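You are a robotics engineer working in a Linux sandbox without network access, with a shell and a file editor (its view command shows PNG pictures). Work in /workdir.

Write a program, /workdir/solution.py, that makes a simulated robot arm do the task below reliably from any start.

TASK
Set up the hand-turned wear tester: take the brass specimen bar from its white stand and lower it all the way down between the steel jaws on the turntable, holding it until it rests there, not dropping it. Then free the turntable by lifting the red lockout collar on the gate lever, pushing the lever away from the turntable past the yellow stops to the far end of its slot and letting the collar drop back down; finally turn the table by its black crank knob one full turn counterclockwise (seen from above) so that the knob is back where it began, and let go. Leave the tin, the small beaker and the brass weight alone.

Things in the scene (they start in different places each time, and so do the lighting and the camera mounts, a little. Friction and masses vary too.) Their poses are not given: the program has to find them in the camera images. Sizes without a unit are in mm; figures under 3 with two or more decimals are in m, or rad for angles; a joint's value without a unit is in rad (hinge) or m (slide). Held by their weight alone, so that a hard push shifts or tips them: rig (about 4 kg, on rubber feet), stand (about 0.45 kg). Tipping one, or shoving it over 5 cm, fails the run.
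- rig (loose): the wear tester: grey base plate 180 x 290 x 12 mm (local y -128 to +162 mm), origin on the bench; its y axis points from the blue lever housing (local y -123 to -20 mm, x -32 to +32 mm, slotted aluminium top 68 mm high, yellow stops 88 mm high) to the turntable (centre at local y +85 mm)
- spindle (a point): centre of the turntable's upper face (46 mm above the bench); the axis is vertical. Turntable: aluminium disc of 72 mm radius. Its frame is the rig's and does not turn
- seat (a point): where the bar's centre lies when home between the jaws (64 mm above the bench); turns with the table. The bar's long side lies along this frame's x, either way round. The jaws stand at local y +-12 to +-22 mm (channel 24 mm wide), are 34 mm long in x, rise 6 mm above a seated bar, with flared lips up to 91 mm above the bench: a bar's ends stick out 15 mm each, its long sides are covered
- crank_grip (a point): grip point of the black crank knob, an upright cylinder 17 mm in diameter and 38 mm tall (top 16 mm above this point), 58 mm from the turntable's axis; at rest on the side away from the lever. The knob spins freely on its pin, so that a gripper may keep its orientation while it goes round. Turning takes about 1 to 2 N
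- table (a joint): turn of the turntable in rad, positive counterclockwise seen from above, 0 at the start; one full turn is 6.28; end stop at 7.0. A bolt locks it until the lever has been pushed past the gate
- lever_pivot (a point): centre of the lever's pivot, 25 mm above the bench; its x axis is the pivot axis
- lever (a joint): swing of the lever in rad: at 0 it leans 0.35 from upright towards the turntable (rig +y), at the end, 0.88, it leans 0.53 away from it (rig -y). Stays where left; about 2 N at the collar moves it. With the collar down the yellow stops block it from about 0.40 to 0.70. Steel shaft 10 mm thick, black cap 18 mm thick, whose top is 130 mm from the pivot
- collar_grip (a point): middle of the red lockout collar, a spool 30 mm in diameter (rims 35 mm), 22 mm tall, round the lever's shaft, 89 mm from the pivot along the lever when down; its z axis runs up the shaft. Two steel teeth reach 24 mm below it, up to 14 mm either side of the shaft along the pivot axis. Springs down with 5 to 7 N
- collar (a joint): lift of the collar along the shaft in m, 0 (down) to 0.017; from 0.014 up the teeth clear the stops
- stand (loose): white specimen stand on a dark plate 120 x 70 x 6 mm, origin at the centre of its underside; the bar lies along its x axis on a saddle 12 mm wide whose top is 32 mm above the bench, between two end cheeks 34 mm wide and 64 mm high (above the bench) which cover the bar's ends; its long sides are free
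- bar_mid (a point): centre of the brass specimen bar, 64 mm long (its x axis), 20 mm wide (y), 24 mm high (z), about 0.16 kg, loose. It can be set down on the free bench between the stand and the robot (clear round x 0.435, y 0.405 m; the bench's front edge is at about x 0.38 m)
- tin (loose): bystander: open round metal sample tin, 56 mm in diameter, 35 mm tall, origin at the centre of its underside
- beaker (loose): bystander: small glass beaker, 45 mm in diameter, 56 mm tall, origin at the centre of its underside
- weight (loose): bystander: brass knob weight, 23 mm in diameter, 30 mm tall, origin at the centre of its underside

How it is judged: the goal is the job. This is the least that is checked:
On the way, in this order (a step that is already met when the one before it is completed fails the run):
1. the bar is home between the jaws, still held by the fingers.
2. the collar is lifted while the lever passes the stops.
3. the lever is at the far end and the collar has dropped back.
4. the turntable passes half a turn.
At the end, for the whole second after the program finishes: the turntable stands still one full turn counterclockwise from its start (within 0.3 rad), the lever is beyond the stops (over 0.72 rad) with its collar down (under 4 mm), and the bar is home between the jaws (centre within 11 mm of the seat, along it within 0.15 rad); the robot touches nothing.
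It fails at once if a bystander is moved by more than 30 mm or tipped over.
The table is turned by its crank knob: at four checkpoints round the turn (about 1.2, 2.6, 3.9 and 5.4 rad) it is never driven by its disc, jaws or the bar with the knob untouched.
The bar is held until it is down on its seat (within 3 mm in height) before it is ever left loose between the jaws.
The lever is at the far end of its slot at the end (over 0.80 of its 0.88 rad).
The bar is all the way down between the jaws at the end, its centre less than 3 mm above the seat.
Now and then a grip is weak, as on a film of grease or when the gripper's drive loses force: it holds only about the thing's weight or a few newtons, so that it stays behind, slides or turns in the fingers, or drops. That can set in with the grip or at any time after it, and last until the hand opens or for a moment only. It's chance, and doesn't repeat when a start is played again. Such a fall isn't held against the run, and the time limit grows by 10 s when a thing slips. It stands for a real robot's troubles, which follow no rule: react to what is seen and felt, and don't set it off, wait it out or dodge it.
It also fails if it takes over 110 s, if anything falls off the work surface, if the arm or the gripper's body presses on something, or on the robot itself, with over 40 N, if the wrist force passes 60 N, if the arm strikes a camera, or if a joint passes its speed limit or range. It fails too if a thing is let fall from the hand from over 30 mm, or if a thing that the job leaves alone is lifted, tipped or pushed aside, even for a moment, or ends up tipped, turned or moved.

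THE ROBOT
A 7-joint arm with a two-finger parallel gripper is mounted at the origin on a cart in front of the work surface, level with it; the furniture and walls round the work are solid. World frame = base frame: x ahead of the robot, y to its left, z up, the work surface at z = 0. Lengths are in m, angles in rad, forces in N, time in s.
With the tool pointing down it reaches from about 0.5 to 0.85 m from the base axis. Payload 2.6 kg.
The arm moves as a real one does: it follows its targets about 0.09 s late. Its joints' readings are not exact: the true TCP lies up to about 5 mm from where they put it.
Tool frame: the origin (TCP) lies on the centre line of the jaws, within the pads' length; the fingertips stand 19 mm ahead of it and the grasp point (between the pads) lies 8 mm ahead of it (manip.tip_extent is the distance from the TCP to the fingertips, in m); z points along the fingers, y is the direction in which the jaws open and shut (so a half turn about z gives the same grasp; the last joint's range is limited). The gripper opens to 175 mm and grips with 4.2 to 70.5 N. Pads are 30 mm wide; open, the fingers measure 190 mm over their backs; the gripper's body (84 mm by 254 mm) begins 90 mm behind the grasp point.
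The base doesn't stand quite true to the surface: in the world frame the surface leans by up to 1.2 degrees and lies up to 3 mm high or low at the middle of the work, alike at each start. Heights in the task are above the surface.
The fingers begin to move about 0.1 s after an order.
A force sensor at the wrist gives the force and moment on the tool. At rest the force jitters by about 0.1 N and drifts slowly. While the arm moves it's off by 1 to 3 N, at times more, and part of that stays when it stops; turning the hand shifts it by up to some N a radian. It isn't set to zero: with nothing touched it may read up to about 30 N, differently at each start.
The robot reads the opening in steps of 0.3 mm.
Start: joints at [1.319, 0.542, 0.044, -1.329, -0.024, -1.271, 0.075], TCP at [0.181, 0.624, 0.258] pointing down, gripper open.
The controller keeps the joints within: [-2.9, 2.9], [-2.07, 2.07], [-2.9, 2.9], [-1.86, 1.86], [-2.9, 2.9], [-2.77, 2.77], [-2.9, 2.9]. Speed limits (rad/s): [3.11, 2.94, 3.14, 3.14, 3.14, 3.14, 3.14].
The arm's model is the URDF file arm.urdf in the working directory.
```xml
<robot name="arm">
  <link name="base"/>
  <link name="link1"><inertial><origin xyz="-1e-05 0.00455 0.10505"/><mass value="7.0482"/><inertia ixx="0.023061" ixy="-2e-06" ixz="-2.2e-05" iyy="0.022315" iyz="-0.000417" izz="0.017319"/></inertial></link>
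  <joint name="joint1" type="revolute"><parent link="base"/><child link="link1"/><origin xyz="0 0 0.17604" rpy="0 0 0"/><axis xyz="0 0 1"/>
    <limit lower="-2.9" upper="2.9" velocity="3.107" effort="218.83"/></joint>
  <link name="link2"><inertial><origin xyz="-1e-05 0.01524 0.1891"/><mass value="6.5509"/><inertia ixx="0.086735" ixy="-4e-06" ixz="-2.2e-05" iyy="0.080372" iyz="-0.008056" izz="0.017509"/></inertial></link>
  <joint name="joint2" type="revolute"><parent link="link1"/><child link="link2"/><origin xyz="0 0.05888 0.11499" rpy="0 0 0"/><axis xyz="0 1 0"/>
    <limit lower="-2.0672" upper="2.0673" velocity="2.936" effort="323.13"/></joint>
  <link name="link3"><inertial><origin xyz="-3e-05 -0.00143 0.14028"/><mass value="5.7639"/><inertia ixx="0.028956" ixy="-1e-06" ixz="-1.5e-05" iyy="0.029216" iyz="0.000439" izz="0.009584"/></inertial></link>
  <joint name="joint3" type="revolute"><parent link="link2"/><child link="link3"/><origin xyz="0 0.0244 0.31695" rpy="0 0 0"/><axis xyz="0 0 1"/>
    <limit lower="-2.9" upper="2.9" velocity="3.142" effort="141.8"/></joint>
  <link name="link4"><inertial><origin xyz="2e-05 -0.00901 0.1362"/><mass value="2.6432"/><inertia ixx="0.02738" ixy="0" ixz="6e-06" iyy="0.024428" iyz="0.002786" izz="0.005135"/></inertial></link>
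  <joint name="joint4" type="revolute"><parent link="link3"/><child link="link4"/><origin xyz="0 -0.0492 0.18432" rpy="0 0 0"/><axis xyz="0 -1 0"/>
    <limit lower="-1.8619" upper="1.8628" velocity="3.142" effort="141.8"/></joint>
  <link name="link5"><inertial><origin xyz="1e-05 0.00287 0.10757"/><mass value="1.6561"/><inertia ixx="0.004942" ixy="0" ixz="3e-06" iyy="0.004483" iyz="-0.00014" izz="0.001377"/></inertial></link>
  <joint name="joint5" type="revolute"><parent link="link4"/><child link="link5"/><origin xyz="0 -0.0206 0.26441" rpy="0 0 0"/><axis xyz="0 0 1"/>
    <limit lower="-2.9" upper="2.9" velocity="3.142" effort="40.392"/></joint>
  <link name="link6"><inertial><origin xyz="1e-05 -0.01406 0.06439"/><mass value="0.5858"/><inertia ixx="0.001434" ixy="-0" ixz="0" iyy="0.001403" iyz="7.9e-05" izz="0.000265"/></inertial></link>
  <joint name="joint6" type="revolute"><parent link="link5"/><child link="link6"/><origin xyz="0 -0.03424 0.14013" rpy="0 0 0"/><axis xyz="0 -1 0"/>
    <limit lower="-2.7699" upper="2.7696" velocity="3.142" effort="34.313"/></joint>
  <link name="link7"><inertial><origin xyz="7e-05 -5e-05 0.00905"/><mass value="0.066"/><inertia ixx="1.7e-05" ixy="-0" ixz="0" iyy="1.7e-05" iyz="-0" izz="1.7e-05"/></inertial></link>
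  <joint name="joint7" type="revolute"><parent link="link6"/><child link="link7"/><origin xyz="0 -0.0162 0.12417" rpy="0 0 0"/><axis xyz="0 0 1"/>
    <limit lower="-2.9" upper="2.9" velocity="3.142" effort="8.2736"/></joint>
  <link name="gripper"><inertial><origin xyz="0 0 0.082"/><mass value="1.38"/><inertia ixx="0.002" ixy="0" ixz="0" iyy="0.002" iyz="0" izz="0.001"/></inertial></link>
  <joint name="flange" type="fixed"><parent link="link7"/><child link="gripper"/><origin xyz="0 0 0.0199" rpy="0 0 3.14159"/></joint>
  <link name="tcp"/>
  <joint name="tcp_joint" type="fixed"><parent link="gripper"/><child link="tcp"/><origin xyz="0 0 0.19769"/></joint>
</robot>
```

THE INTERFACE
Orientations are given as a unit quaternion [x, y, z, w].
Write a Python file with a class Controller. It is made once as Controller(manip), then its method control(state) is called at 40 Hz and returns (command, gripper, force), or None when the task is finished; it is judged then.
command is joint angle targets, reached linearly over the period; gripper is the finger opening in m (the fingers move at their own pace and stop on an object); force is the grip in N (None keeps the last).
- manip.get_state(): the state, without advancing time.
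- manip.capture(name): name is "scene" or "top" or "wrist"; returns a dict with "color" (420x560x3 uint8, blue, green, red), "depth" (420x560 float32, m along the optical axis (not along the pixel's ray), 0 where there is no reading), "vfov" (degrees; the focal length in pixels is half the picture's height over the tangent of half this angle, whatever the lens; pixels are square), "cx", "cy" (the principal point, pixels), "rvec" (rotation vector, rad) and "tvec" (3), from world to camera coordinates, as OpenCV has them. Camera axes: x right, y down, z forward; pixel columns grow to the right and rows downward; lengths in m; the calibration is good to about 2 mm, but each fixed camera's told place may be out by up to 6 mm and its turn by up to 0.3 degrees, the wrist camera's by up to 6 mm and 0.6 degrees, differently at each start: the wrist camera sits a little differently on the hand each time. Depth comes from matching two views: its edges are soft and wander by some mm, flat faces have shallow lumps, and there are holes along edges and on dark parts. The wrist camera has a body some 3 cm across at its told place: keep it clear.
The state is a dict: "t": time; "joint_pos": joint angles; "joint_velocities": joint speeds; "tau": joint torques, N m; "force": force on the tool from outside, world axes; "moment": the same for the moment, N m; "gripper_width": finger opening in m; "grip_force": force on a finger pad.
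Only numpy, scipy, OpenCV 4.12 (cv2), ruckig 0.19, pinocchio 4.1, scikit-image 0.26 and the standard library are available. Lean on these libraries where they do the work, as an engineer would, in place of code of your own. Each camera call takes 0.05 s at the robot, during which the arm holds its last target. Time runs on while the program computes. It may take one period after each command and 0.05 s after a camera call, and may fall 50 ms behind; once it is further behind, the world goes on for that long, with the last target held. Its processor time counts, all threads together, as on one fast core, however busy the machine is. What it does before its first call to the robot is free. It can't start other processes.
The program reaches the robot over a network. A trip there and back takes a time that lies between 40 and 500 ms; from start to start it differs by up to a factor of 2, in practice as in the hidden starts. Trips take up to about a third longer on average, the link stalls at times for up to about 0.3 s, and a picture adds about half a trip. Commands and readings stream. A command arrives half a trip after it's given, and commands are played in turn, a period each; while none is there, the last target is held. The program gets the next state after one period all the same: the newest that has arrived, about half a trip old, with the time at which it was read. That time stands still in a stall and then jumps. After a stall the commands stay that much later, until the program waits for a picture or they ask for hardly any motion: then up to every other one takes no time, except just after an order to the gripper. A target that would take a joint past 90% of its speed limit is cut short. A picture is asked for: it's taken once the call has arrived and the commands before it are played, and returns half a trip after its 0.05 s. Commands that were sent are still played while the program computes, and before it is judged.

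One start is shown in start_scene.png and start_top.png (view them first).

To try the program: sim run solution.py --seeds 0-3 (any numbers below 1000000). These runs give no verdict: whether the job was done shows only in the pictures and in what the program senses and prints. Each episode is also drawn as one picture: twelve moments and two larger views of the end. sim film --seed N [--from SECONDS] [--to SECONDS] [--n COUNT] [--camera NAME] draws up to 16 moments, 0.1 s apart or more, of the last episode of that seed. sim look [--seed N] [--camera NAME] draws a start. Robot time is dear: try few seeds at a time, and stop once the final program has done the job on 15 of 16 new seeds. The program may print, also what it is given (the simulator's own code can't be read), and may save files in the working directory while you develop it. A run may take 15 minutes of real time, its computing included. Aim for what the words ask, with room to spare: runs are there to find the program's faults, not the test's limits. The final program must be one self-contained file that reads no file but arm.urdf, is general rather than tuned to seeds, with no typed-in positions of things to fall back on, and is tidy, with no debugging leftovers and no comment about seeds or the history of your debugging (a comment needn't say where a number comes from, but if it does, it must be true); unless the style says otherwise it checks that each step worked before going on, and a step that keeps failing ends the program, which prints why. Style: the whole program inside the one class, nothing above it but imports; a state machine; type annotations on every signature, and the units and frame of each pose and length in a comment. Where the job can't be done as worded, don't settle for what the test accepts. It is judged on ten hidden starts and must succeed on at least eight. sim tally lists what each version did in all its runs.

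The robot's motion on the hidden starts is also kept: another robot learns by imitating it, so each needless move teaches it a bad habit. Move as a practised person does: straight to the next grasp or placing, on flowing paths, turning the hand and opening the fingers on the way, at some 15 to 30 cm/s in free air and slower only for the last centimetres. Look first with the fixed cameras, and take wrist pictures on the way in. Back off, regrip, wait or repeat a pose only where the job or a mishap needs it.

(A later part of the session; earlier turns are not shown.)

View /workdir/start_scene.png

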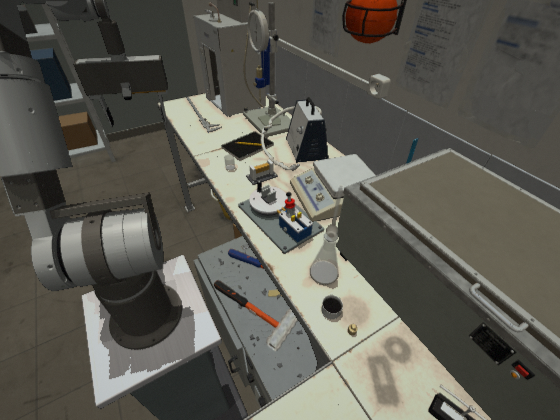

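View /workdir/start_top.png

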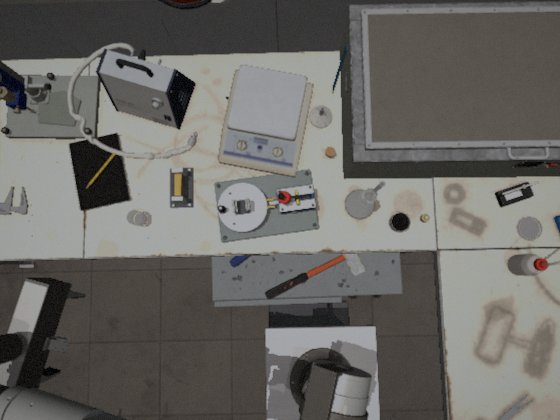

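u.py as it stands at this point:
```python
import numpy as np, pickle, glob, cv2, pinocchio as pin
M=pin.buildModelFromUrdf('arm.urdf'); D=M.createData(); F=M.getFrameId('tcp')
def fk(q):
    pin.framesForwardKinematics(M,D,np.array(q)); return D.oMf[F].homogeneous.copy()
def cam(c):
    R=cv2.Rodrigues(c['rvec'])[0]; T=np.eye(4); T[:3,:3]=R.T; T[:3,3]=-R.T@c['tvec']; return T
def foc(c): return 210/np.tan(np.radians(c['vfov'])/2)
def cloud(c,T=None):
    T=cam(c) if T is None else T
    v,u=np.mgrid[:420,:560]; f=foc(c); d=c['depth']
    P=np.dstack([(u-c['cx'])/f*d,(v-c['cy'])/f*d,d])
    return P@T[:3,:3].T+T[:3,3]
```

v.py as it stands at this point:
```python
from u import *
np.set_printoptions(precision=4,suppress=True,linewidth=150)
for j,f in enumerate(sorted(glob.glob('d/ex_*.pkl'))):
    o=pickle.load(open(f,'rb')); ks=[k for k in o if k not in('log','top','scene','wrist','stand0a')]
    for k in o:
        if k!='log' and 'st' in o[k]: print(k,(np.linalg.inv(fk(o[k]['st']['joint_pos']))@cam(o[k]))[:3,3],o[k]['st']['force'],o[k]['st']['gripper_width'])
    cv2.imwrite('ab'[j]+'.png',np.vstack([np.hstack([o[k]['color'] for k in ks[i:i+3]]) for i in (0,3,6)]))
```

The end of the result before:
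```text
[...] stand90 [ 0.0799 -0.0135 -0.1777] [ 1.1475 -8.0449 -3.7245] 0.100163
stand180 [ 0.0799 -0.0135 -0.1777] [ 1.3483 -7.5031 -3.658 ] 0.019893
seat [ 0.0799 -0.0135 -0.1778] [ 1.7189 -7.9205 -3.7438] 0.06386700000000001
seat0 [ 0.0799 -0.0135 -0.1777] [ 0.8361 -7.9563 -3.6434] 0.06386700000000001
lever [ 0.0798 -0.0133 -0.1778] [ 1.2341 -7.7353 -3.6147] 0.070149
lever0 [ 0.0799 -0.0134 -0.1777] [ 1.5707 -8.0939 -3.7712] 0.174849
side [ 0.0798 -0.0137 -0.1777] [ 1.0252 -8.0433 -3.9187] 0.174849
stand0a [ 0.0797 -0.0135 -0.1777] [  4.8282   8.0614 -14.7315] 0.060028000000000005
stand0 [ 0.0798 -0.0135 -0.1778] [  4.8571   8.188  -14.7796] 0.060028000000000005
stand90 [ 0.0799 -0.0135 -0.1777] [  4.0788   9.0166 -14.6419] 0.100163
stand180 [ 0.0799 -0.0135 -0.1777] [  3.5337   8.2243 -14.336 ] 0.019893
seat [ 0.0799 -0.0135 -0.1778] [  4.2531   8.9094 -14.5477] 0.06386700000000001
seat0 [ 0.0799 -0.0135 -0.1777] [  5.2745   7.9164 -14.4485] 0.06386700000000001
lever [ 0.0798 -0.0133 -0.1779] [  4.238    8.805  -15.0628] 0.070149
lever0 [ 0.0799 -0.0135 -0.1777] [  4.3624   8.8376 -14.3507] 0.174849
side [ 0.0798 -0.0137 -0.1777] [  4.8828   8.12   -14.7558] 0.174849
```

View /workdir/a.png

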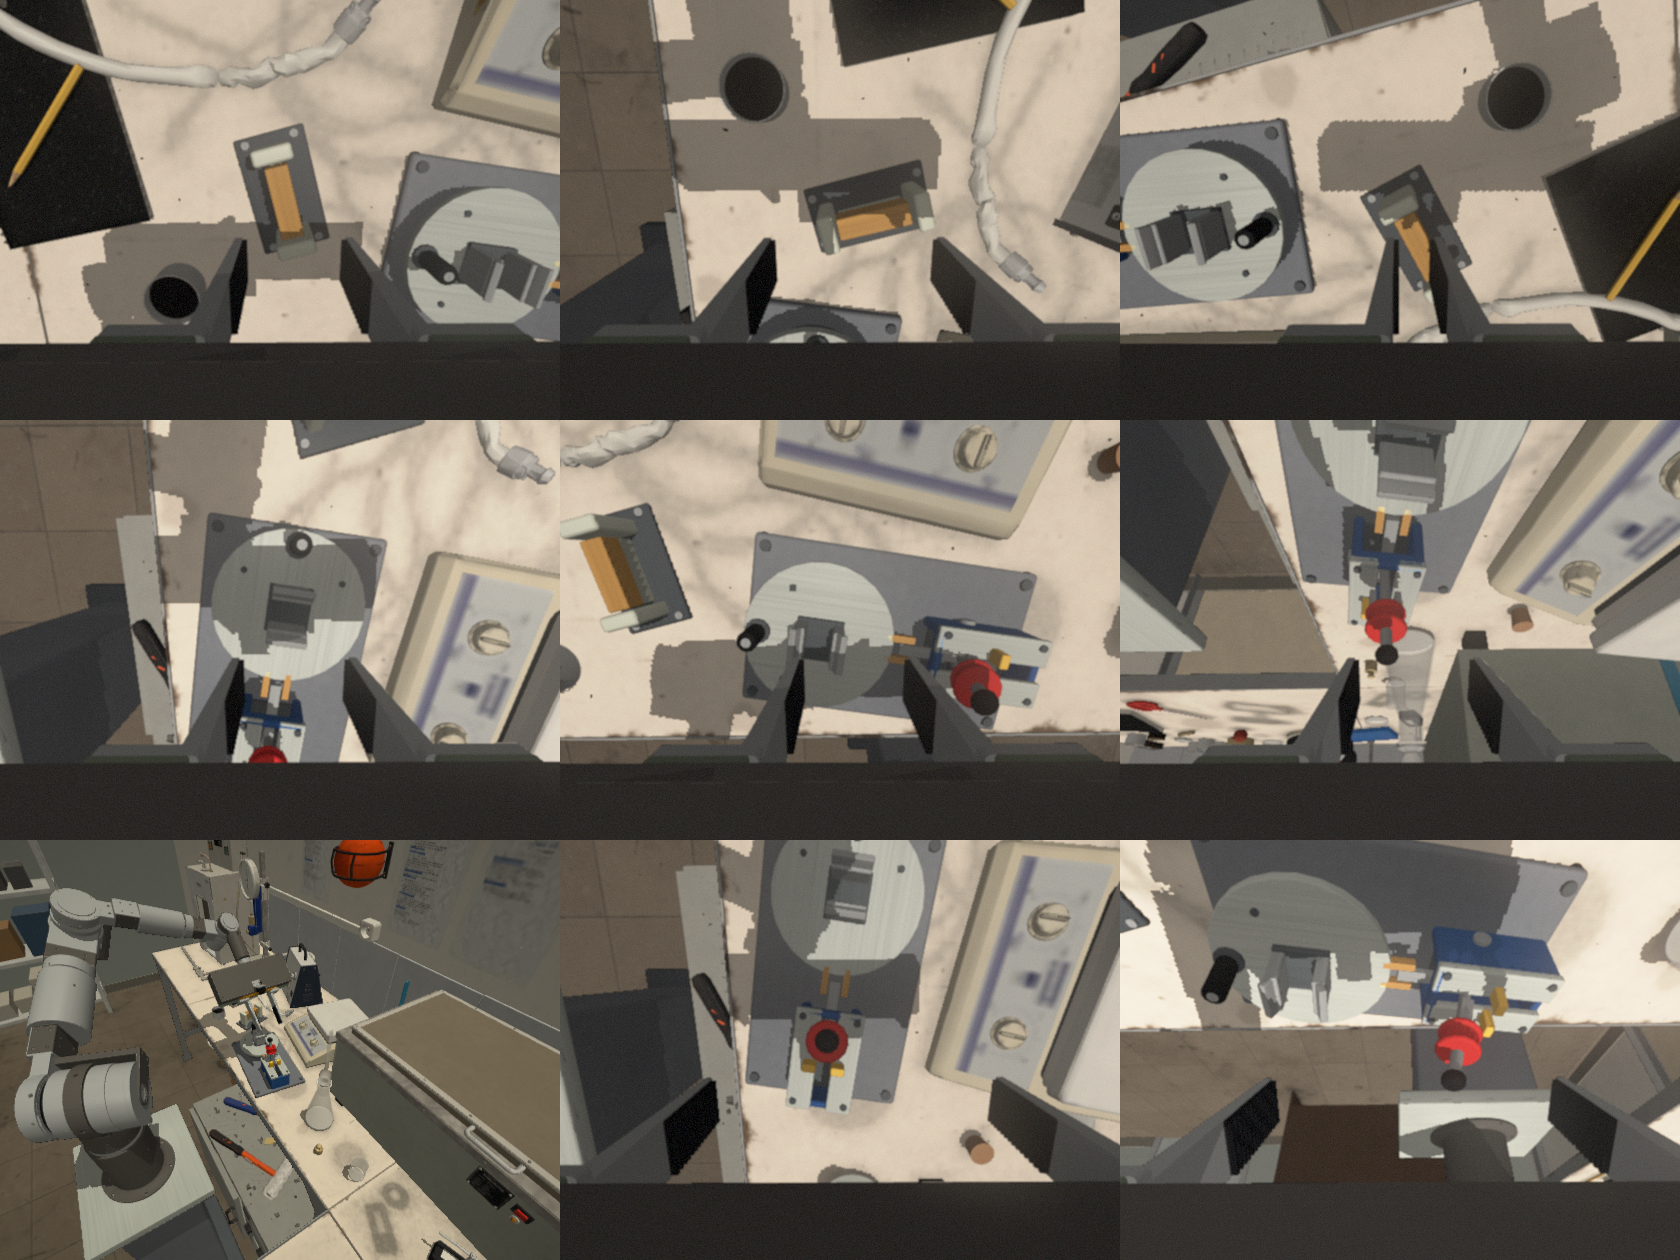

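```bash
cd /workdir; cat > v.py <<'E'
from u import *
np.set_printoptions(precision=4,suppress=True,linewidth=150)
fs=sorted(glob.glob('d/ex_*.pkl')); print(fs)
o=pickle.load(open(fs[0],'rb'))
r=[]
for k,(u0,v0) in dict(stand0=(190,110),seat=(200,90),seat0=(170,130),lever0=(170,90)).items():
    c=o[k]; z=cloud(c)[...,2]; im=cv2.applyColorMap((np.clip((z+.01)/.13,0,1)*255).astype('u1'),cv2.COLORMAP_TURBO); im[c['depth']==0]=0
    r.append(np.vstack([cv2.resize(a[v0:v0+200,u0:u0+180],None,fx=2.6,fy=2.6,interpolation=cv2.INTER_CUBIC) for a in (c['color'],im)]))
cv2.imwrite('a.png',np.hstack(r))
cv2.imwrite('b.png',cv2.resize(o['side']['color'][10:270,60:480],None,fx=4,fy=4,interpolation=cv2.INTER_CUBIC))
# plane fits
for f in fs:
  o=pickle.load(open(f,'rb'))
  for k in o:
    if k=='log': continue
    P=cloud(o[k])[o[k]['depth']>0]; P=P[(abs(P[:,2])<.015)&(P[:,0]>.39)&(P[:,0]<.8)&(abs(P[:,1]-.25)<.45)]
    if len(P)<500: continue
    A=np.c_[P[:,:2]-[.5,.3],np.ones(len(P))]; m=np.ones(len(P),bool)
    for t in (.008,.005,.003,.003,.002,.002): w=np.linalg.lstsq(A[m],P[m,2],rcond=None)[0]; m=abs(A@w-P[:,2])<t
    print(k,w,m.sum(),np.std((A@w-P[:,2])[m]))
E
python v.py
```

View /workdir/a.png

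View /workdir/b.png

```text
['d/ex_1.pkl', 'd/ex_4.pkl']
top [-0.01    0.0058  0.0039] 8581 0.0011218398777949883
scene [-0.0071  0.0052  0.0002] 3982 0.001072742616204559
wrist [-0.0121  0.0088  0.0009] 16914 0.0008058916116654508
stand0a [-0.0047  0.0108  0.0031] 84169 0.0007409941320119243
stand0 [-0.0047  0.0108  0.0031] 84128 0.0007367596295620592
stand90 [-0.005   0.005   0.0039] 87196 0.0007335333748866752
stand180 [0.0002 0.0041 0.0038] 81426 0.0007374501802483552
seat [-0.0042  0.0026  0.0038] 45890 0.0007632955710025919
seat0 [-0.0038  0.0088  0.0043] 75340 0.0007532292702479152
lever [-0.0125  0.0068  0.0036] 14711 0.0007312565886006899
scene2 [-0.0063  0.0049  0.0002] 3707 0.0010678345118377212
lever0 [-0.0033  0.0019  0.0036] 28010 0.0007582085587188446
side [-0.0009  0.0122  0.0046] 35493 0.0007238921494927278
top [-0.0082  0.0015  0.0062] 8716 0.001134981942070011
scene [-0.0093  0.0051  0.0094] 3613 0.0010822820246648558
wrist [-0.0175  0.0114 -0.0023] 17274 0.0008075146913928443
stand0a [-0.0042  0.017   0.0021] 87199 0.0007373011367531658
stand0 [-0.004   0.017   0.0021] 87210 0.000735957282081312
stand90 [-0.011   0.0056  0.0037] 90340 0.000734516405597313
stand180 [-0.0019 -0.0016  0.0042] 87613 0.0007380100428279575
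seat [-0.0102  0.0034  0.0035] 53167 0.0007602039782058966
seat0 [-0.0031  0.0148  0.0045] 68803 0.0007501386597592188
lever [-0.0159  0.0083  0.0041] 13440 0.0007631322209695861
scene2 [-0.0104  0.0056  0.0094] 3220 0.0010811117058740745
lever0 [-0.0094  0.0023  0.0032] 28081 0.0007676312126136852
side [-0.0006  0.0169  0.0056] 34379 0.0007172493301386997
```

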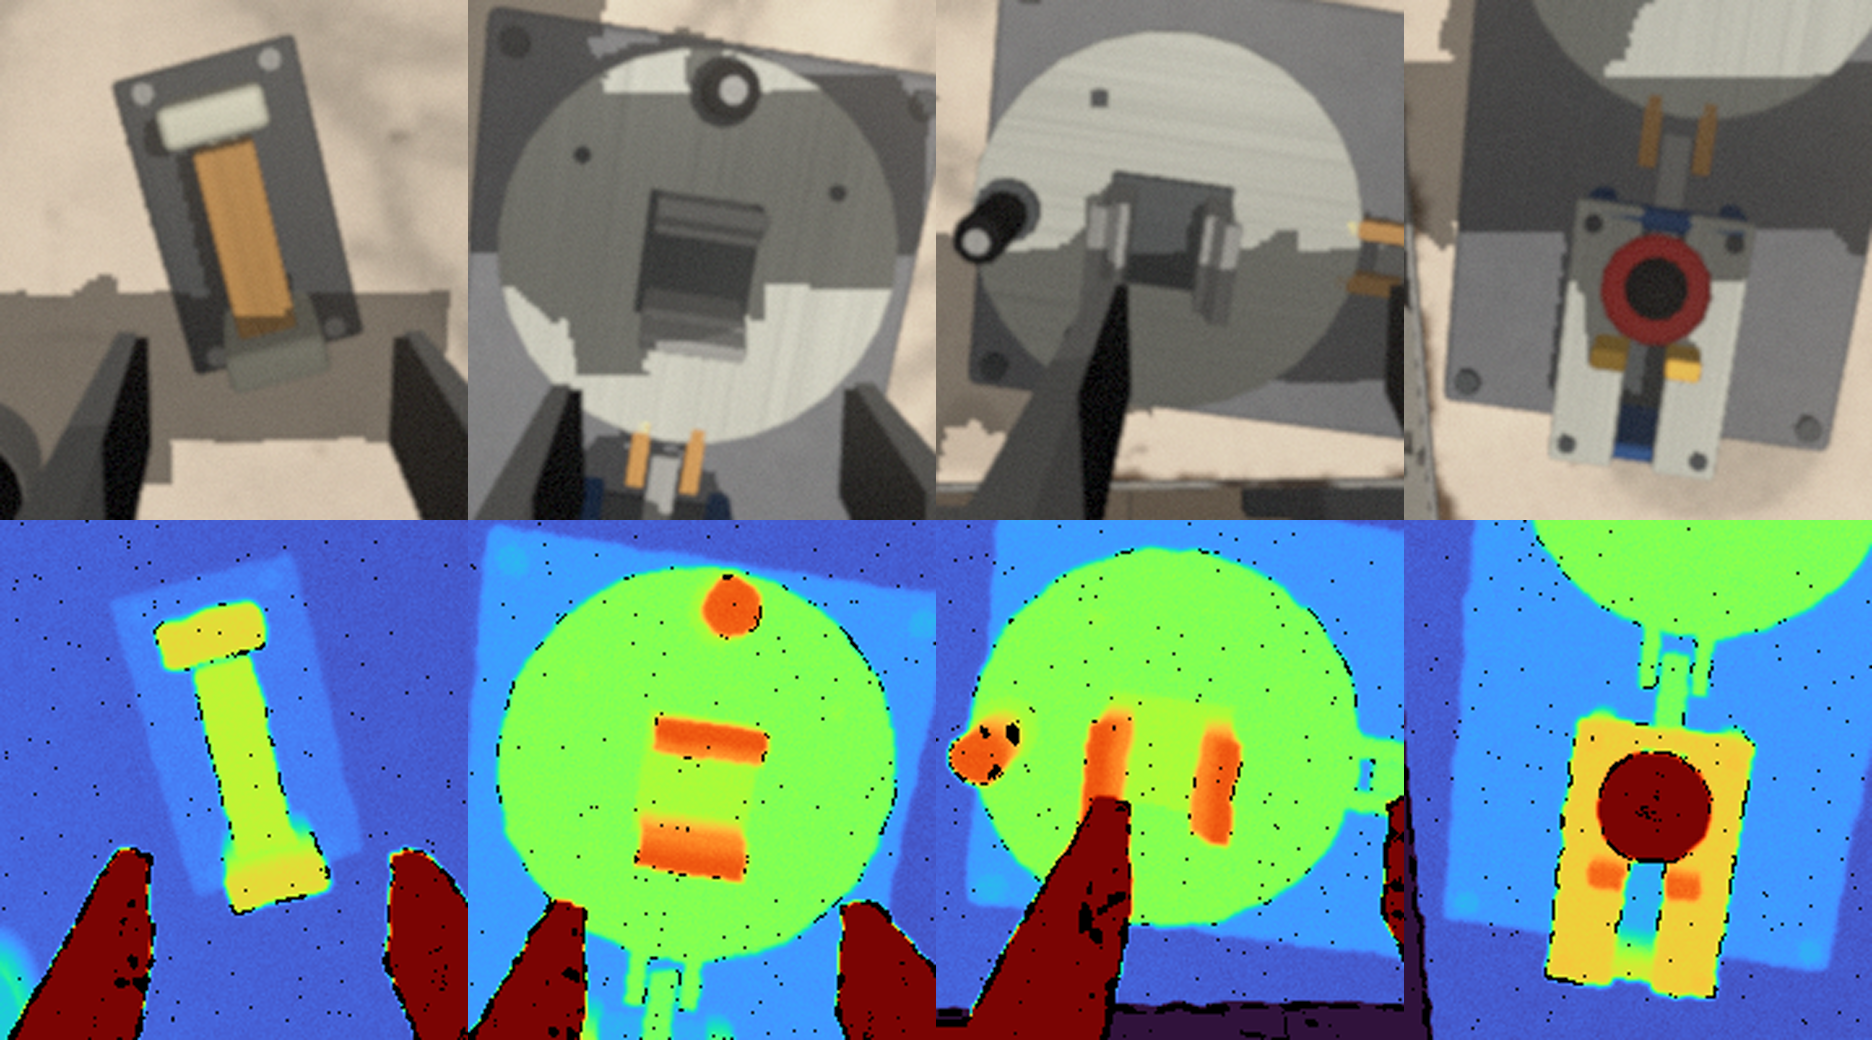

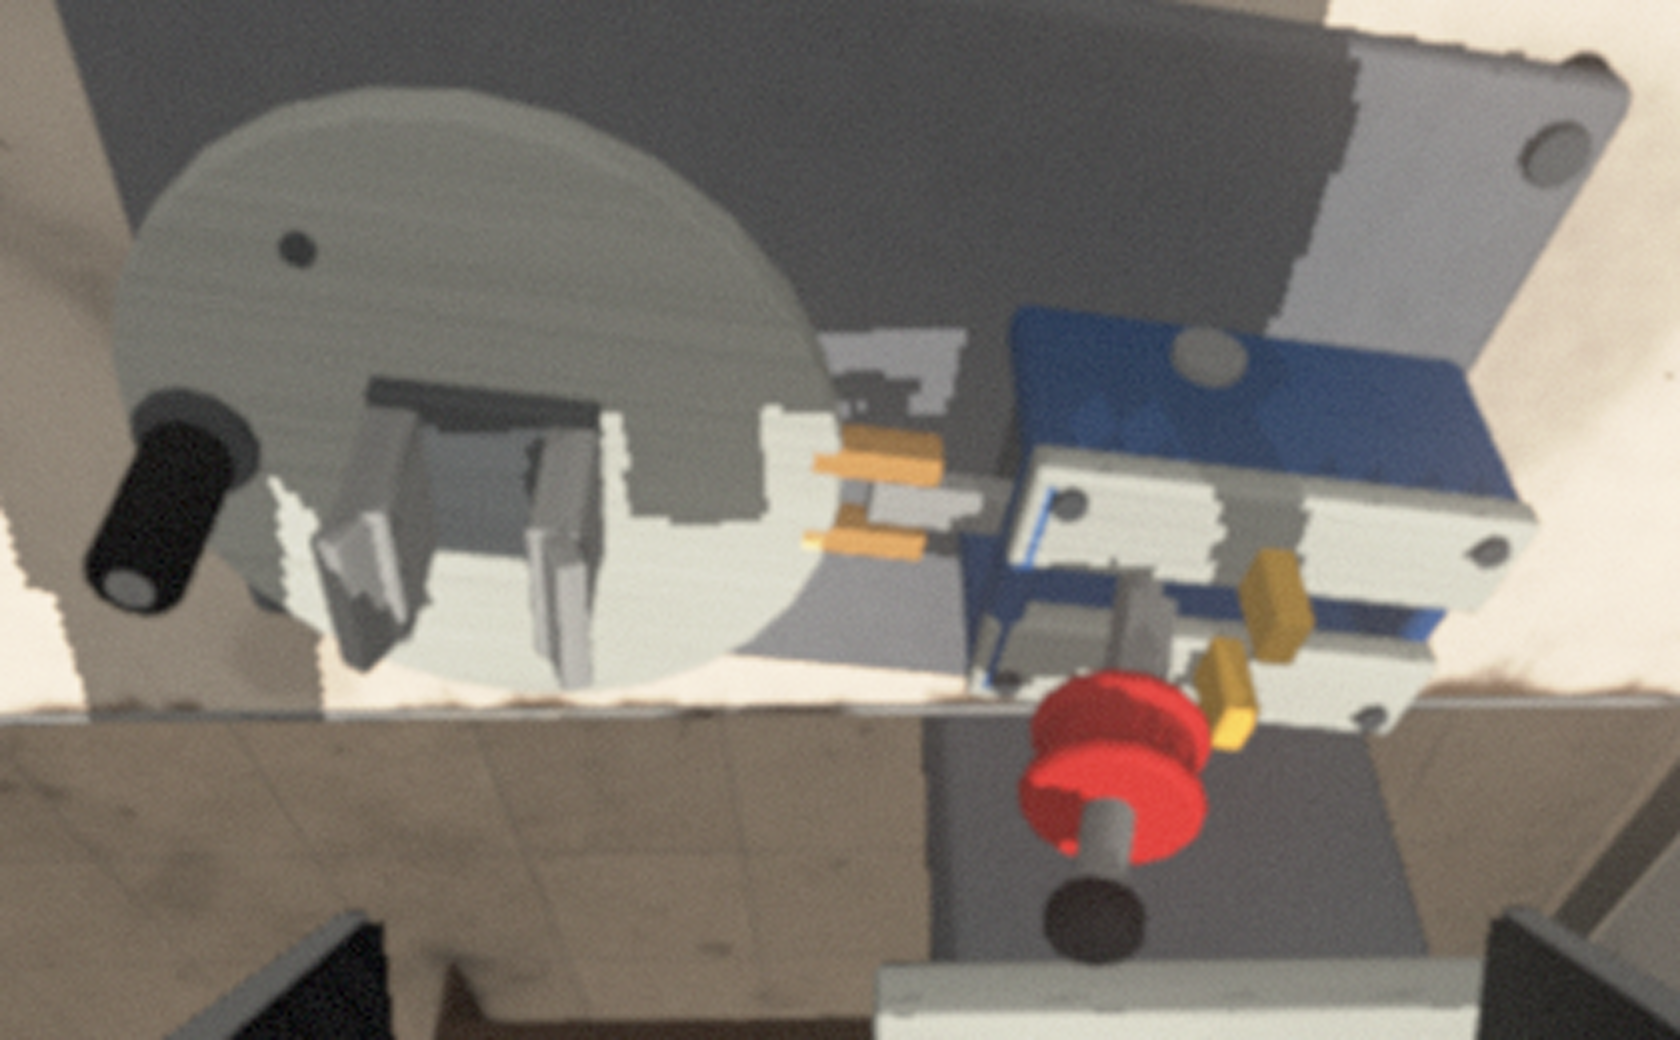

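```bash
cd /workdir; python -c "import matplotlib" ; cat > v.py <<'E'
from u import *
np.set_printoptions(precision=4,suppress=True,linewidth=150)
fs=sorted(glob.glob('d/cap_*.pkl'))
def plot(im,a,b,a0,b0,s,col):
    i=((b-b0)*s).astype(int); j=((a-a0)*s).astype(int); k=(i>=0)&(j>=0)&(i<im.shape[0])&(j<im.shape[1]); im[i[k],j[k]]=col
def grid(im,a0,b0,s):
    for v in range(-200,200,10):
        c=(70,70,70) if v else (0,150,150)
        cv2.line(im,(int((v-a0)*s),0),(int((v-a0)*s),2000),c); cv2.line(im,(0,int((v-b0)*s)),(2000,int((v-b0)*s)),c)
        cv2.putText(im,str(v),(int((v-a0)*s),12),0,.35,(255,255,255));cv2.putText(im,str(v),(0,int((v-b0)*s)),0,.35,(255,255,255))
A=np.zeros((1000,1150,3),'u1'); B=np.zeros((1000,600,3),'u1'); grid(A,-115,-160,5); grid(B,-40,-160,5)
o=pickle.load(open('d/ex_1.pkl','rb')); Tc=np.linalg.inv(fk(o['stand0']['st']['joint_pos']))@cam(o['stand0']); print(Tc)
for k,col in [('wrist',(255,255,255)),('stand0',(0,255,0)),('stand90',(0,0,255))]:
    c=o[k]; P=cloud(c,Tc)[c['depth']>0]*1000; P=P[P[:,2]<40]
    plot(A,P[:,1],P[:,2],-115,-160,5,col); plot(B,P[:,0],P[:,2],-40,-160,5,col)
cv2.imwrite('a.png',np.hstack([A,B]))
E
python v.py
```

View /workdir/a.png

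```text
[[ 0.0002 -0.9685 -0.2489  0.0798]
 [ 1.      0.0004 -0.0006 -0.0135]
 [ 0.0007 -0.2489  0.9685 -0.1778]
 [ 0.      0.      0.      1.    ]]
Traceback (most recent call last):
  File "<string>", line 1, in <module>
    import matplotlib
ModuleNotFoundError: No module named 'matplotlib'
```

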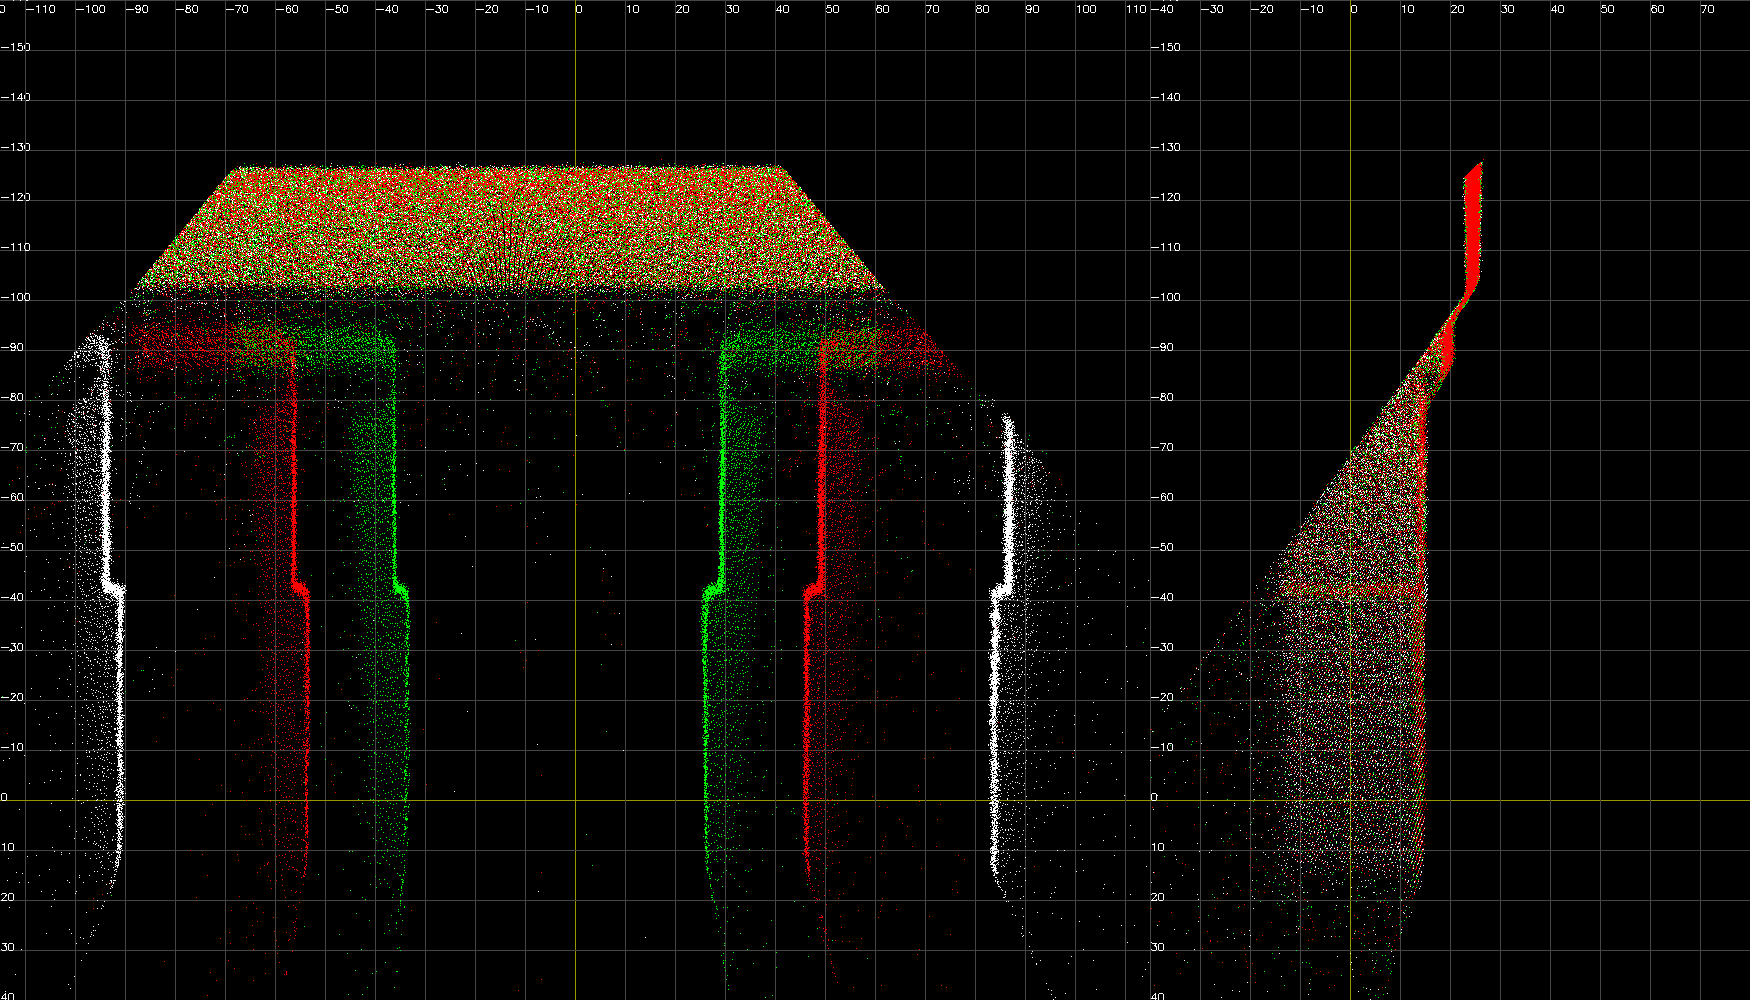

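```bash
cd /workdir; cat > he.py <<'E'
from u import *
from scipy.optimize import least_squares
from scipy.spatial.transform import Rotation as Ro
import time
np.set_printoptions(precision=2,suppress=True,linewidth=170)
o=pickle.load(open('d/ex_1.pkl','rb')); Tc=np.linalg.inv(fk(o['stand0']['st']['joint_pos']))@cam(o['stand0'])
def he(c,w,free=False,BX=.025,FX=.015,ZS=-.042):
    P=cloud(c,Tc)[c['depth']>0]; P=P[P[:,2]<.03]; x=np.zeros(9); x[6:]=[BX,FX,.003]
    def mv(x,P): return P@Ro.from_rotvec(x[3:6]).as_matrix().T+x[:3]
    body=P[P[:,2]<-.11][::40]; fin=P[(P[:,2]>-.075)&(P[:,2]<.005)]
    x[0]=BX-np.median(body[:,0])
    g=fin[abs(fin[:,0]+x[0])<.010]; x[1]=-(np.median(g[g[:,1]>0,1])+np.median(g[g[:,1]<0,1]))/2
    for it in range(3):
        Q=mv(x,fin); a=abs(Q[:,1])-w/2
        inner=fin[(abs(Q[:,0])<.011)&(abs(a-.0015)<.004)][::2]; front=fin[(a>.004)&(a<.008)&(abs(Q[:,0]-.015)<.004)&(Q[:,2]<-.005)]
        def res(x):
            if not free: x=np.r_[x[:6],BX,FX,.003]
            I=mv(x,inner); 
            return np.r_[abs(I[:,1])-w/2-x[8]/(1+np.exp((I[:,2]-ZS)/.0008)),mv(x,front)[:,0]-x[7],mv(x,body)[:,0]-x[6],(x[7]-FX)*100,(x[4]*10 if free else 0)]
        x=least_squares(res,x,loss='soft_l1',f_scale=.0005,x_scale=.001).x
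    T=np.eye(4); T[:3,:3]=Ro.from_rotvec(x[3:6]).as_matrix(); T[:3,3]=x[:3]
    return T@Tc,x,len(inner),len(front)
if __name__=='__main__':
  for f in sorted(glob.glob('d/*.pkl')):
    o=pickle.load(open(f,'rb'))
    for k in ['wrist','stand0','stand90','seat','lever0']:
        if k not in o: continue
        w=o[k].get('st',{}).get('gripper_width',.175); t=time.time()
        T,x,a,b=he(o[k],w); t=time.time()-t; x2=he(o[k],w,True)[1]
        print(f[-10:],k,x[:3]*1e3,np.degrees(x[3:6]),'cam',(T-Tc)[:3,3]*1e3,a,b,x2[6:]*1e3,round(t,2))
E
OMP_NUM_THREADS=1 python he.py
```

```text
126943.pkl wrist [ 2.79 -1.36 -1.32] [ 0.16  0.09 -0.25] cam [ 2.47 -1.2  -1.48] 3601 1066 [25.12 15.    2.76] 0.08
758868.pkl wrist [0.74 3.64 0.24] [-0.16  0.21  0.16] cam [ 0.14  3.36 -0.01] 3954 1156 [25.27 15.    2.79] 0.07
346735.pkl wrist [ 2.05 -2.07  0.04] [-0.55  0.29  0.19] cam [ 1.21 -3.52 -0.22] 3693 1151 [25.43 15.    3.14] 0.06
048492.pkl wrist [-1.51 -0.56  1.24] [-0.25  0.33  0.05] cam [-2.52 -1.26  0.84] 3677 1041 [25.43 15.    2.95] 0.06
698824.pkl wrist [-5.77 -1.95 -2.97] [ 0.01  0.1  -0.24] cam [-6.12 -2.23 -3.11] 3057 968 [25.09 15.    2.82] 0.07
216828.pkl wrist [-2.98 -0.36 -4.56] [-0.26  0.25  0.35] cam [-3.67 -0.7  -4.85] 3068 999 [25.31 15.    2.54] 0.07
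d/ex_1.pkl wrist [0.74 3.64 0.24] [-0.16  0.21  0.16] cam [ 0.14  3.36 -0.01] 3954 1156 [25.27 15.    2.79] 0.08
d/ex_1.pkl stand0 [0.88 3.97 0.27] [-0.49  0.25  0.14] cam [0.14 2.65 0.05] 1520 1242 [25.32 15.    2.78] 0.07
d/ex_1.pkl stand90 [0.95 3.72 0.42] [-0.17  0.28  0.19] cam [0.13 3.45 0.08] 2360 1239 [25.38 15.    2.67] 0.05
d/ex_1.pkl seat [0.94 3.88 0.32] [-0.36  0.28  0.11] cam [0.09 2.9  0.02] 1536 1216 [25.31 15.    2.85] 0.05
d/ex_1.pkl lever0 [0.78 3.66 0.04] [-0.16  0.2   0.17] cam [ 0.19  3.39 -0.2 ] 3917 1157 [25.28 15.    2.82] 0.06
d/ex_4.pkl wrist [ 2.05 -2.07  0.04] [-0.55  0.29  0.19] cam [ 1.21 -3.52 -0.22] 3693 1151 [25.43 15.    3.14] 0.07
d/ex_4.pkl stand0 [ 2.02 -1.98  0.35] [-0.51  0.27  0.21] cam [ 1.22 -3.28  0.1 ] 1454 1255 [25.36 15.    2.85] 0.06
d/ex_4.pkl stand90 [ 1.92 -2.    0.43] [-0.56  0.23  0.21] cam [ 1.25 -3.44  0.24] 2369 1261 [25.34 15.    2.85] 0.06
d/ex_4.pkl seat [ 1.99 -2.    0.18] [-0.5   0.26  0.18] cam [ 1.23 -3.31 -0.05] 1596 1262 [25.35 15.    2.84] 0.05
d/ex_4.pkl lever0 [ 2.09 -2.11 -0.07] [-0.51  0.3   0.19] cam [ 1.21 -3.45 -0.36] 3617 1096 [25.46 15.    3.15] 0.07
```

```bash
cd /workdir; cat > rf.py <<'E'
from he import *
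from scipy import ndimage
from skimage.measure import find_contours
def view(c,T):
    c=dict(c); d=c['depth']; i=ndimage.distance_transform_edt(d==0,return_distances=False,return_indices=True); c['depth']=d[tuple(i)]
    P=cloud(c,T); m=(abs(P[...,2])<.015)&(P[...,0]>.39)&(P[...,0]<.8)
    A=np.c_[P[m][:,:2],np.ones(m.sum())]; z=P[m][:,2]; k=abs(z-np.percentile(z,25))<.004
    for t in (.005,.003,.003,.002,.002): w=np.linalg.lstsq(A[k],z[k],rcond=None)[0]; k=abs(A@w-z)<t
    return c,P,w
def outline(c,T,P,h,level,top):
    cs=np.vstack(find_contours(h,level,mask=ndimage.maximum_filter(h,7)<top))
    f=foc(c); r=np.c_[(cs[:,1]-c['cx'])/f,(cs[:,0]-c['cy'])/f,np.ones(len(cs))]@T[:3,:3].T
    return r
def box(p,c,h):
    d=abs(p-c)-h; return np.linalg.norm(np.maximum(d,0),axis=1)+np.minimum(d.max(1),0)
ims=[]
for f in ['d/ex_1.pkl','d/ex_4.pkl']:
    o=pickle.load(open(f,'rb')); Th=he(o['wrist'],.1752,BX=.0253)[0]; x=None
    for k in ['seat','seat0','lever0','lever','side','stand0','stand180','top']:
        c=o[k]; T=cam(c)@np.linalg.inv(Tc)@Th if k!='top' else cam(c)
        c,P,w=view(c,T); h=P[...,2]-P[...,:2]@w[:2]-w[2]
        def at(r,z):
            s=(z+w[2]+w[:2]@T[:2,3]-T[2,3])/(r[:,2]-r[:,:2]@w[:2]); return T[:2,3]+s[:,None]*r[:,:2]
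        if x is None:
            m=(abs(h-.046)<.002)&(abs(P[...,1]-.22)<.1)&(P[...,0]<.58); x=np.r_[P[m][:,:2].mean(0),-.12,0,0]
        r1=outline(c,T,P,h,.029,.06); r2=outline(c,T,P,h,.006,.03)
        def loc(p,x): return (p-x[:2])@np.array([[np.cos(x[2]),-np.sin(x[2])],[np.sin(x[2]),np.cos(x[2])]])+[0,.085]
        def res(x):
            return np.r_[np.minimum(*[np.linalg.norm(at(r1,z)-x[:2],axis=1) for z in(.046,.036)])-.072-x[3], np.minimum(*[box(loc(at(r2,z),x),[0,.017],[.09,.145]) for z in(.012,.006)])-x[4]]
        for s in (.008,.003,.0015):
            m=abs(res(x))<3*s; x=least_squares(lambda x:res(x)[m],x,loss='cauchy',f_scale=s/2,x_scale=[.001,.001,.01,.001,.001]).x
        L=loc(P[...,:2].reshape(-1,2),x).reshape(420,560,2); g=np.linalg.norm(L-[0,.085],axis=2); dm=(g>.04)&(g<.066)&(abs(h-.046)<.006)
        kn=(np.linalg.norm(L-[0,.143],axis=2)<.015)&(h>.08)&(h<.1)
        print(k,x*1e3,w*1e3,'disc',round(np.median(h[dm])*1e3,1),'abs',round(np.median(P[dm][:,2])*1e3,1),m.sum(),'knob',(L[kn].mean(0)*1e3,round(np.percentile(h[kn],80)*1e3,1)) if kn.any() else '')
        if k in('seat0','side','lever0','lever') and f=='d/ex_1.pkl':
            im=np.zeros((450,900,3),'u1')
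            for v in range(-150,170,10): cv2.line(im,((v+140)*3,0),((v+140)*3,450),(60,60,60) if v%50 else (0,120,120)); cv2.line(im,(0,450-v*3),(900,450-v*3),(60,60,60) if v%50 else (0,120,120))
            m=(abs(L[...,0])<.04)&(h>0)&(h<.15)&(abs(L[...,1]-.01)<.149); im[449-(h[m]*3e3).astype(int),((L[m][:,1]+.14)*3e3).astype(int)]=np.clip(c['color'][m]*1.3+40,0,255); ims.append(im)
        col=c['color'].astype(float); red=(col[...,2]>1.8*col[...,1])&(col[...,2]>50)&(h>.085)&(h<.13)&(abs(L[...,0])<.03)&(abs(L[...,1]+.04)<.04)
        red=ndimage.binary_erosion(red); Q=np.c_[L[red],h[red]]
        if len(Q)>100 and k!='top':
            def rs(y):
                ax=np.array([0,np.sin(y[3]),np.cos(y[3])]); d=Q-y[:3]; a=d@ax; rr=np.linalg.norm(d-a[:,None]*ax,axis=1); p=np.c_[rr,abs(a)]
                return np.minimum(box(p,[0,0],[.015,.011]),box(p,[0,.0095],[.0175,.0015]))
            y=least_squares(lambda y:rs(np.r_[y,.35]),[0,-.04,.1086],loss='cauchy',f_scale=.001,x_scale=.001).x
            print('   collar',y*1e3,'pivot',(y-.089*np.array([0,np.sin(.35),np.cos(.35)]))*1e3,len(Q),np.median(abs(rs(np.r_[y,.35])))*1e3)
cv2.imwrite('a.png',np.vstack([np.hstack(ims[:2]),np.hstack(ims[2:])]))
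W=np.array([(s['t'],s['gripper_width'],r[1] if r else 0) for s,r in o['log']]); print(W[:45:2].T*[[1],[1e3],[1e3]])
E
OMP_NUM_THREADS=1 python rf.py
```

View /workdir/a.png

```text
seat [ 499.45  238.05 -150.5    -0.47   -0.85] [-1.04  2.61  3.1 ] disc 46.6 abs 49.8 1184 knob (array([  0.22, 143.02]), np.float64(90.5))
   collar [  0.03 -39.54 113.69] pivot [  0.03 -70.06  30.09] 337 0.5970493370316375
seat0 [ 499.7   238.52 -148.31   -0.36   -0.97] [-3.81  5.69  3.78] disc 46.7 abs 49.8 1182 knob (array([  1.21, 141.26]), np.float64(90.2))
   collar [  0.08 -39.26 112.51] pivot [  0.08 -69.78  28.9 ] 1220 0.6907397869389809
lever0 [ 499.26  237.18 -150.13   -0.32   -1.04] [-0.15  1.86  2.64] disc 46.5 abs 49.5 1198 knob 
   collar [  0.15 -38.4  119.68] pivot [  0.15 -68.91  36.07] 622 1.5262913309753374
lever [ 497.79  239.54 -151.22   -0.24   -1.32] [-7.98  6.97  4.8 ] disc 46.5 abs 48.8 896 knob 
   collar [  1.13 -40.03 112.52] pivot [  1.13 -70.54  28.91] 1161 0.622129058554076
side [ 498.81  238.49 -142.02   -0.68   -1.2 ] [-0.9   8.04  1.33] disc 46.6 abs 49.4 1096 knob (array([  4.05, 140.82]), np.float64(89.9))
   collar [ -0.43 -40.14 112.56] pivot [ -0.43 -70.66  28.95] 1465 0.6388144334818612
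stand0 [ 499.6   238.73 -151.08   -0.66    0.31] [-4.69  7.7   3.15] disc 46.6 abs 49.3 691 knob (array([  1.51, 144.68]), np.float64(90.1))
stand180 [ 500.67  238.67 -151.85   -0.63   -0.49] [0.99 7.15 0.32] disc 46.7 abs 49.2 1199 knob (array([ -0.99, 144.73]), np.float64(90.1))
top [ 491.49  242.53 -158.15   -0.99   -1.57] [-7.01  3.83  5.33] disc 46.4 abs 49.2 622 knob (array([ -1.97, 143.26]), np.float64(85.2))
seat [ 526.68  210.17 -186.75   -0.15   -0.34] [-0.42  4.87  2.2 ] disc 46.8 abs 49.8 1027 knob (array([ -0.76, 143.12]), np.float64(90.6))
seat0 [ 527.3   209.89 -189.4    -0.24   -0.7 ] [-1.67  5.03  2.79] disc 46.8 abs 49.7 1303 knob (array([  1.  , 141.89]), np.float64(90.5))
   collar [ -0.21 -33.98 110.98] pivot [ -0.21 -64.49  27.38] 1234 0.5762176867686502
lever0 [ 526.42  209.51 -190.21   -0.18   -0.56] [0.37 3.79 2.03] disc 46.7 abs 49.8 1615 knob (array([ -0.36, 140.4 ]), np.float64(90.7))
   collar [  2.12 -35.49 111.55] pivot [  2.12 -66.    27.95] 660 0.6359320831275574
lever [ 525.43  211.55 -193.89   -0.09   -0.64] [-7.61  8.56  3.81] disc 46.8 abs 48.4 942 knob (array([  3.66, 131.96]), np.float64(81.8))
   collar [  1.28 -34.76 111.46] pivot [  1.28 -65.28  27.85] 986 0.529663427512328
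side [ 526.84  209.79 -183.32   -0.24   -0.7 ] [0.86 7.38 0.16] disc 46.9 abs 49.0 828 knob (array([  3.79, 141.78]), np.float64(90.3))
   collar [ -0.04 -34.95 111.33] pivot [ -0.04 -65.46  27.73] 1752 0.5366278258856965
stand0 [ 527.57  209.81 -187.64   -0.78   -0.2 ] [-2.56  7.21  2.17] disc 46.8 abs 49.3 897 knob (array([  0.94, 145.54]), np.float64(90.4))
stand180 [ 527.82  209.23 -188.04   -0.33    0.71] [-0.91  8.19  0.89] disc 46.8 abs 49.0 1110 knob (array([ -1.46, 144.97]), np.float64(90.3))
top [ 526.34  208.44 -205.3    -0.52    0.05] [-7.61  1.52  8.9 ] disc 46.9 abs 52.1 528 knob (array([  1.76, 142.43]), np.float64(85.2))
[[  0.     0.93   0.98   1.03   1.09   1.12   1.18   1.23   1.28   1.32   1.38   1.44   1.47   1.54   1.57   1.64   1.68   1.73   1.79   1.83   1.88   1.94   1.98]
 [175.2  175.2  175.2  175.2  175.2  175.2  175.2  167.17 155.31 146.58 128.08 111.68 104.7   83.41  73.99  63.52  61.42  60.38  60.03  60.03  60.03  60.03  60.03]
 [ 60.    60.    60.    60.    60.    60.    60.    60.    60.    60.    60.    60.    60.    60.    60.    60.    60.    60.    60.    60.    60.    60.    60.  ]]
```

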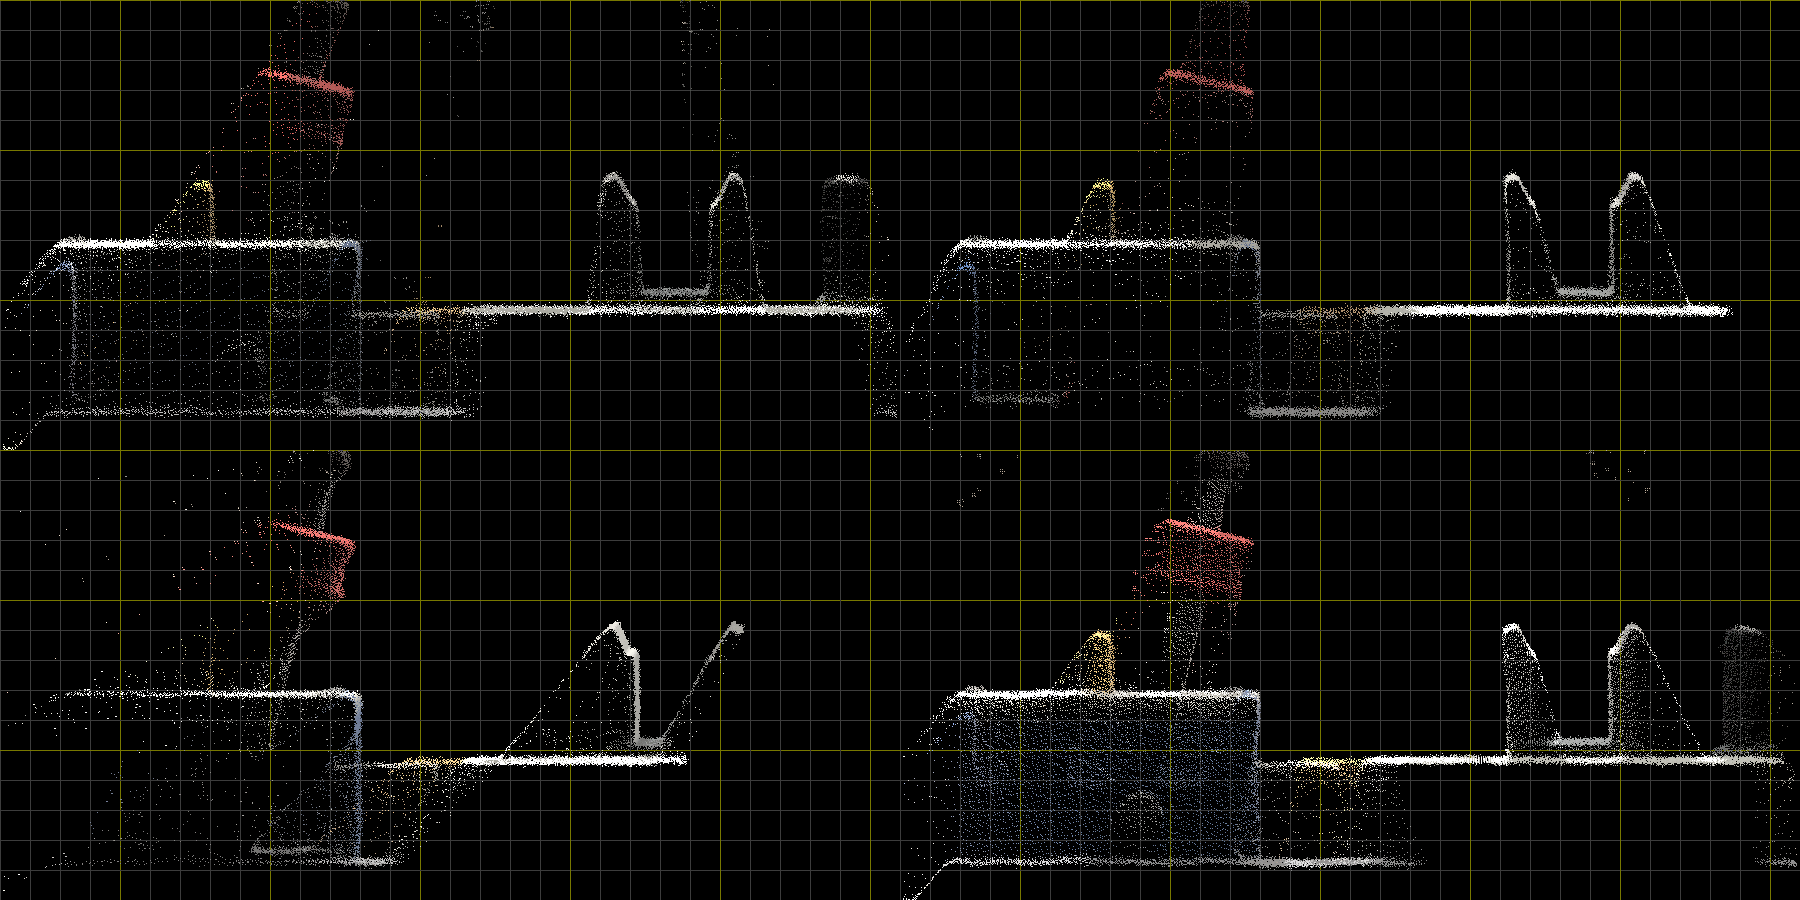

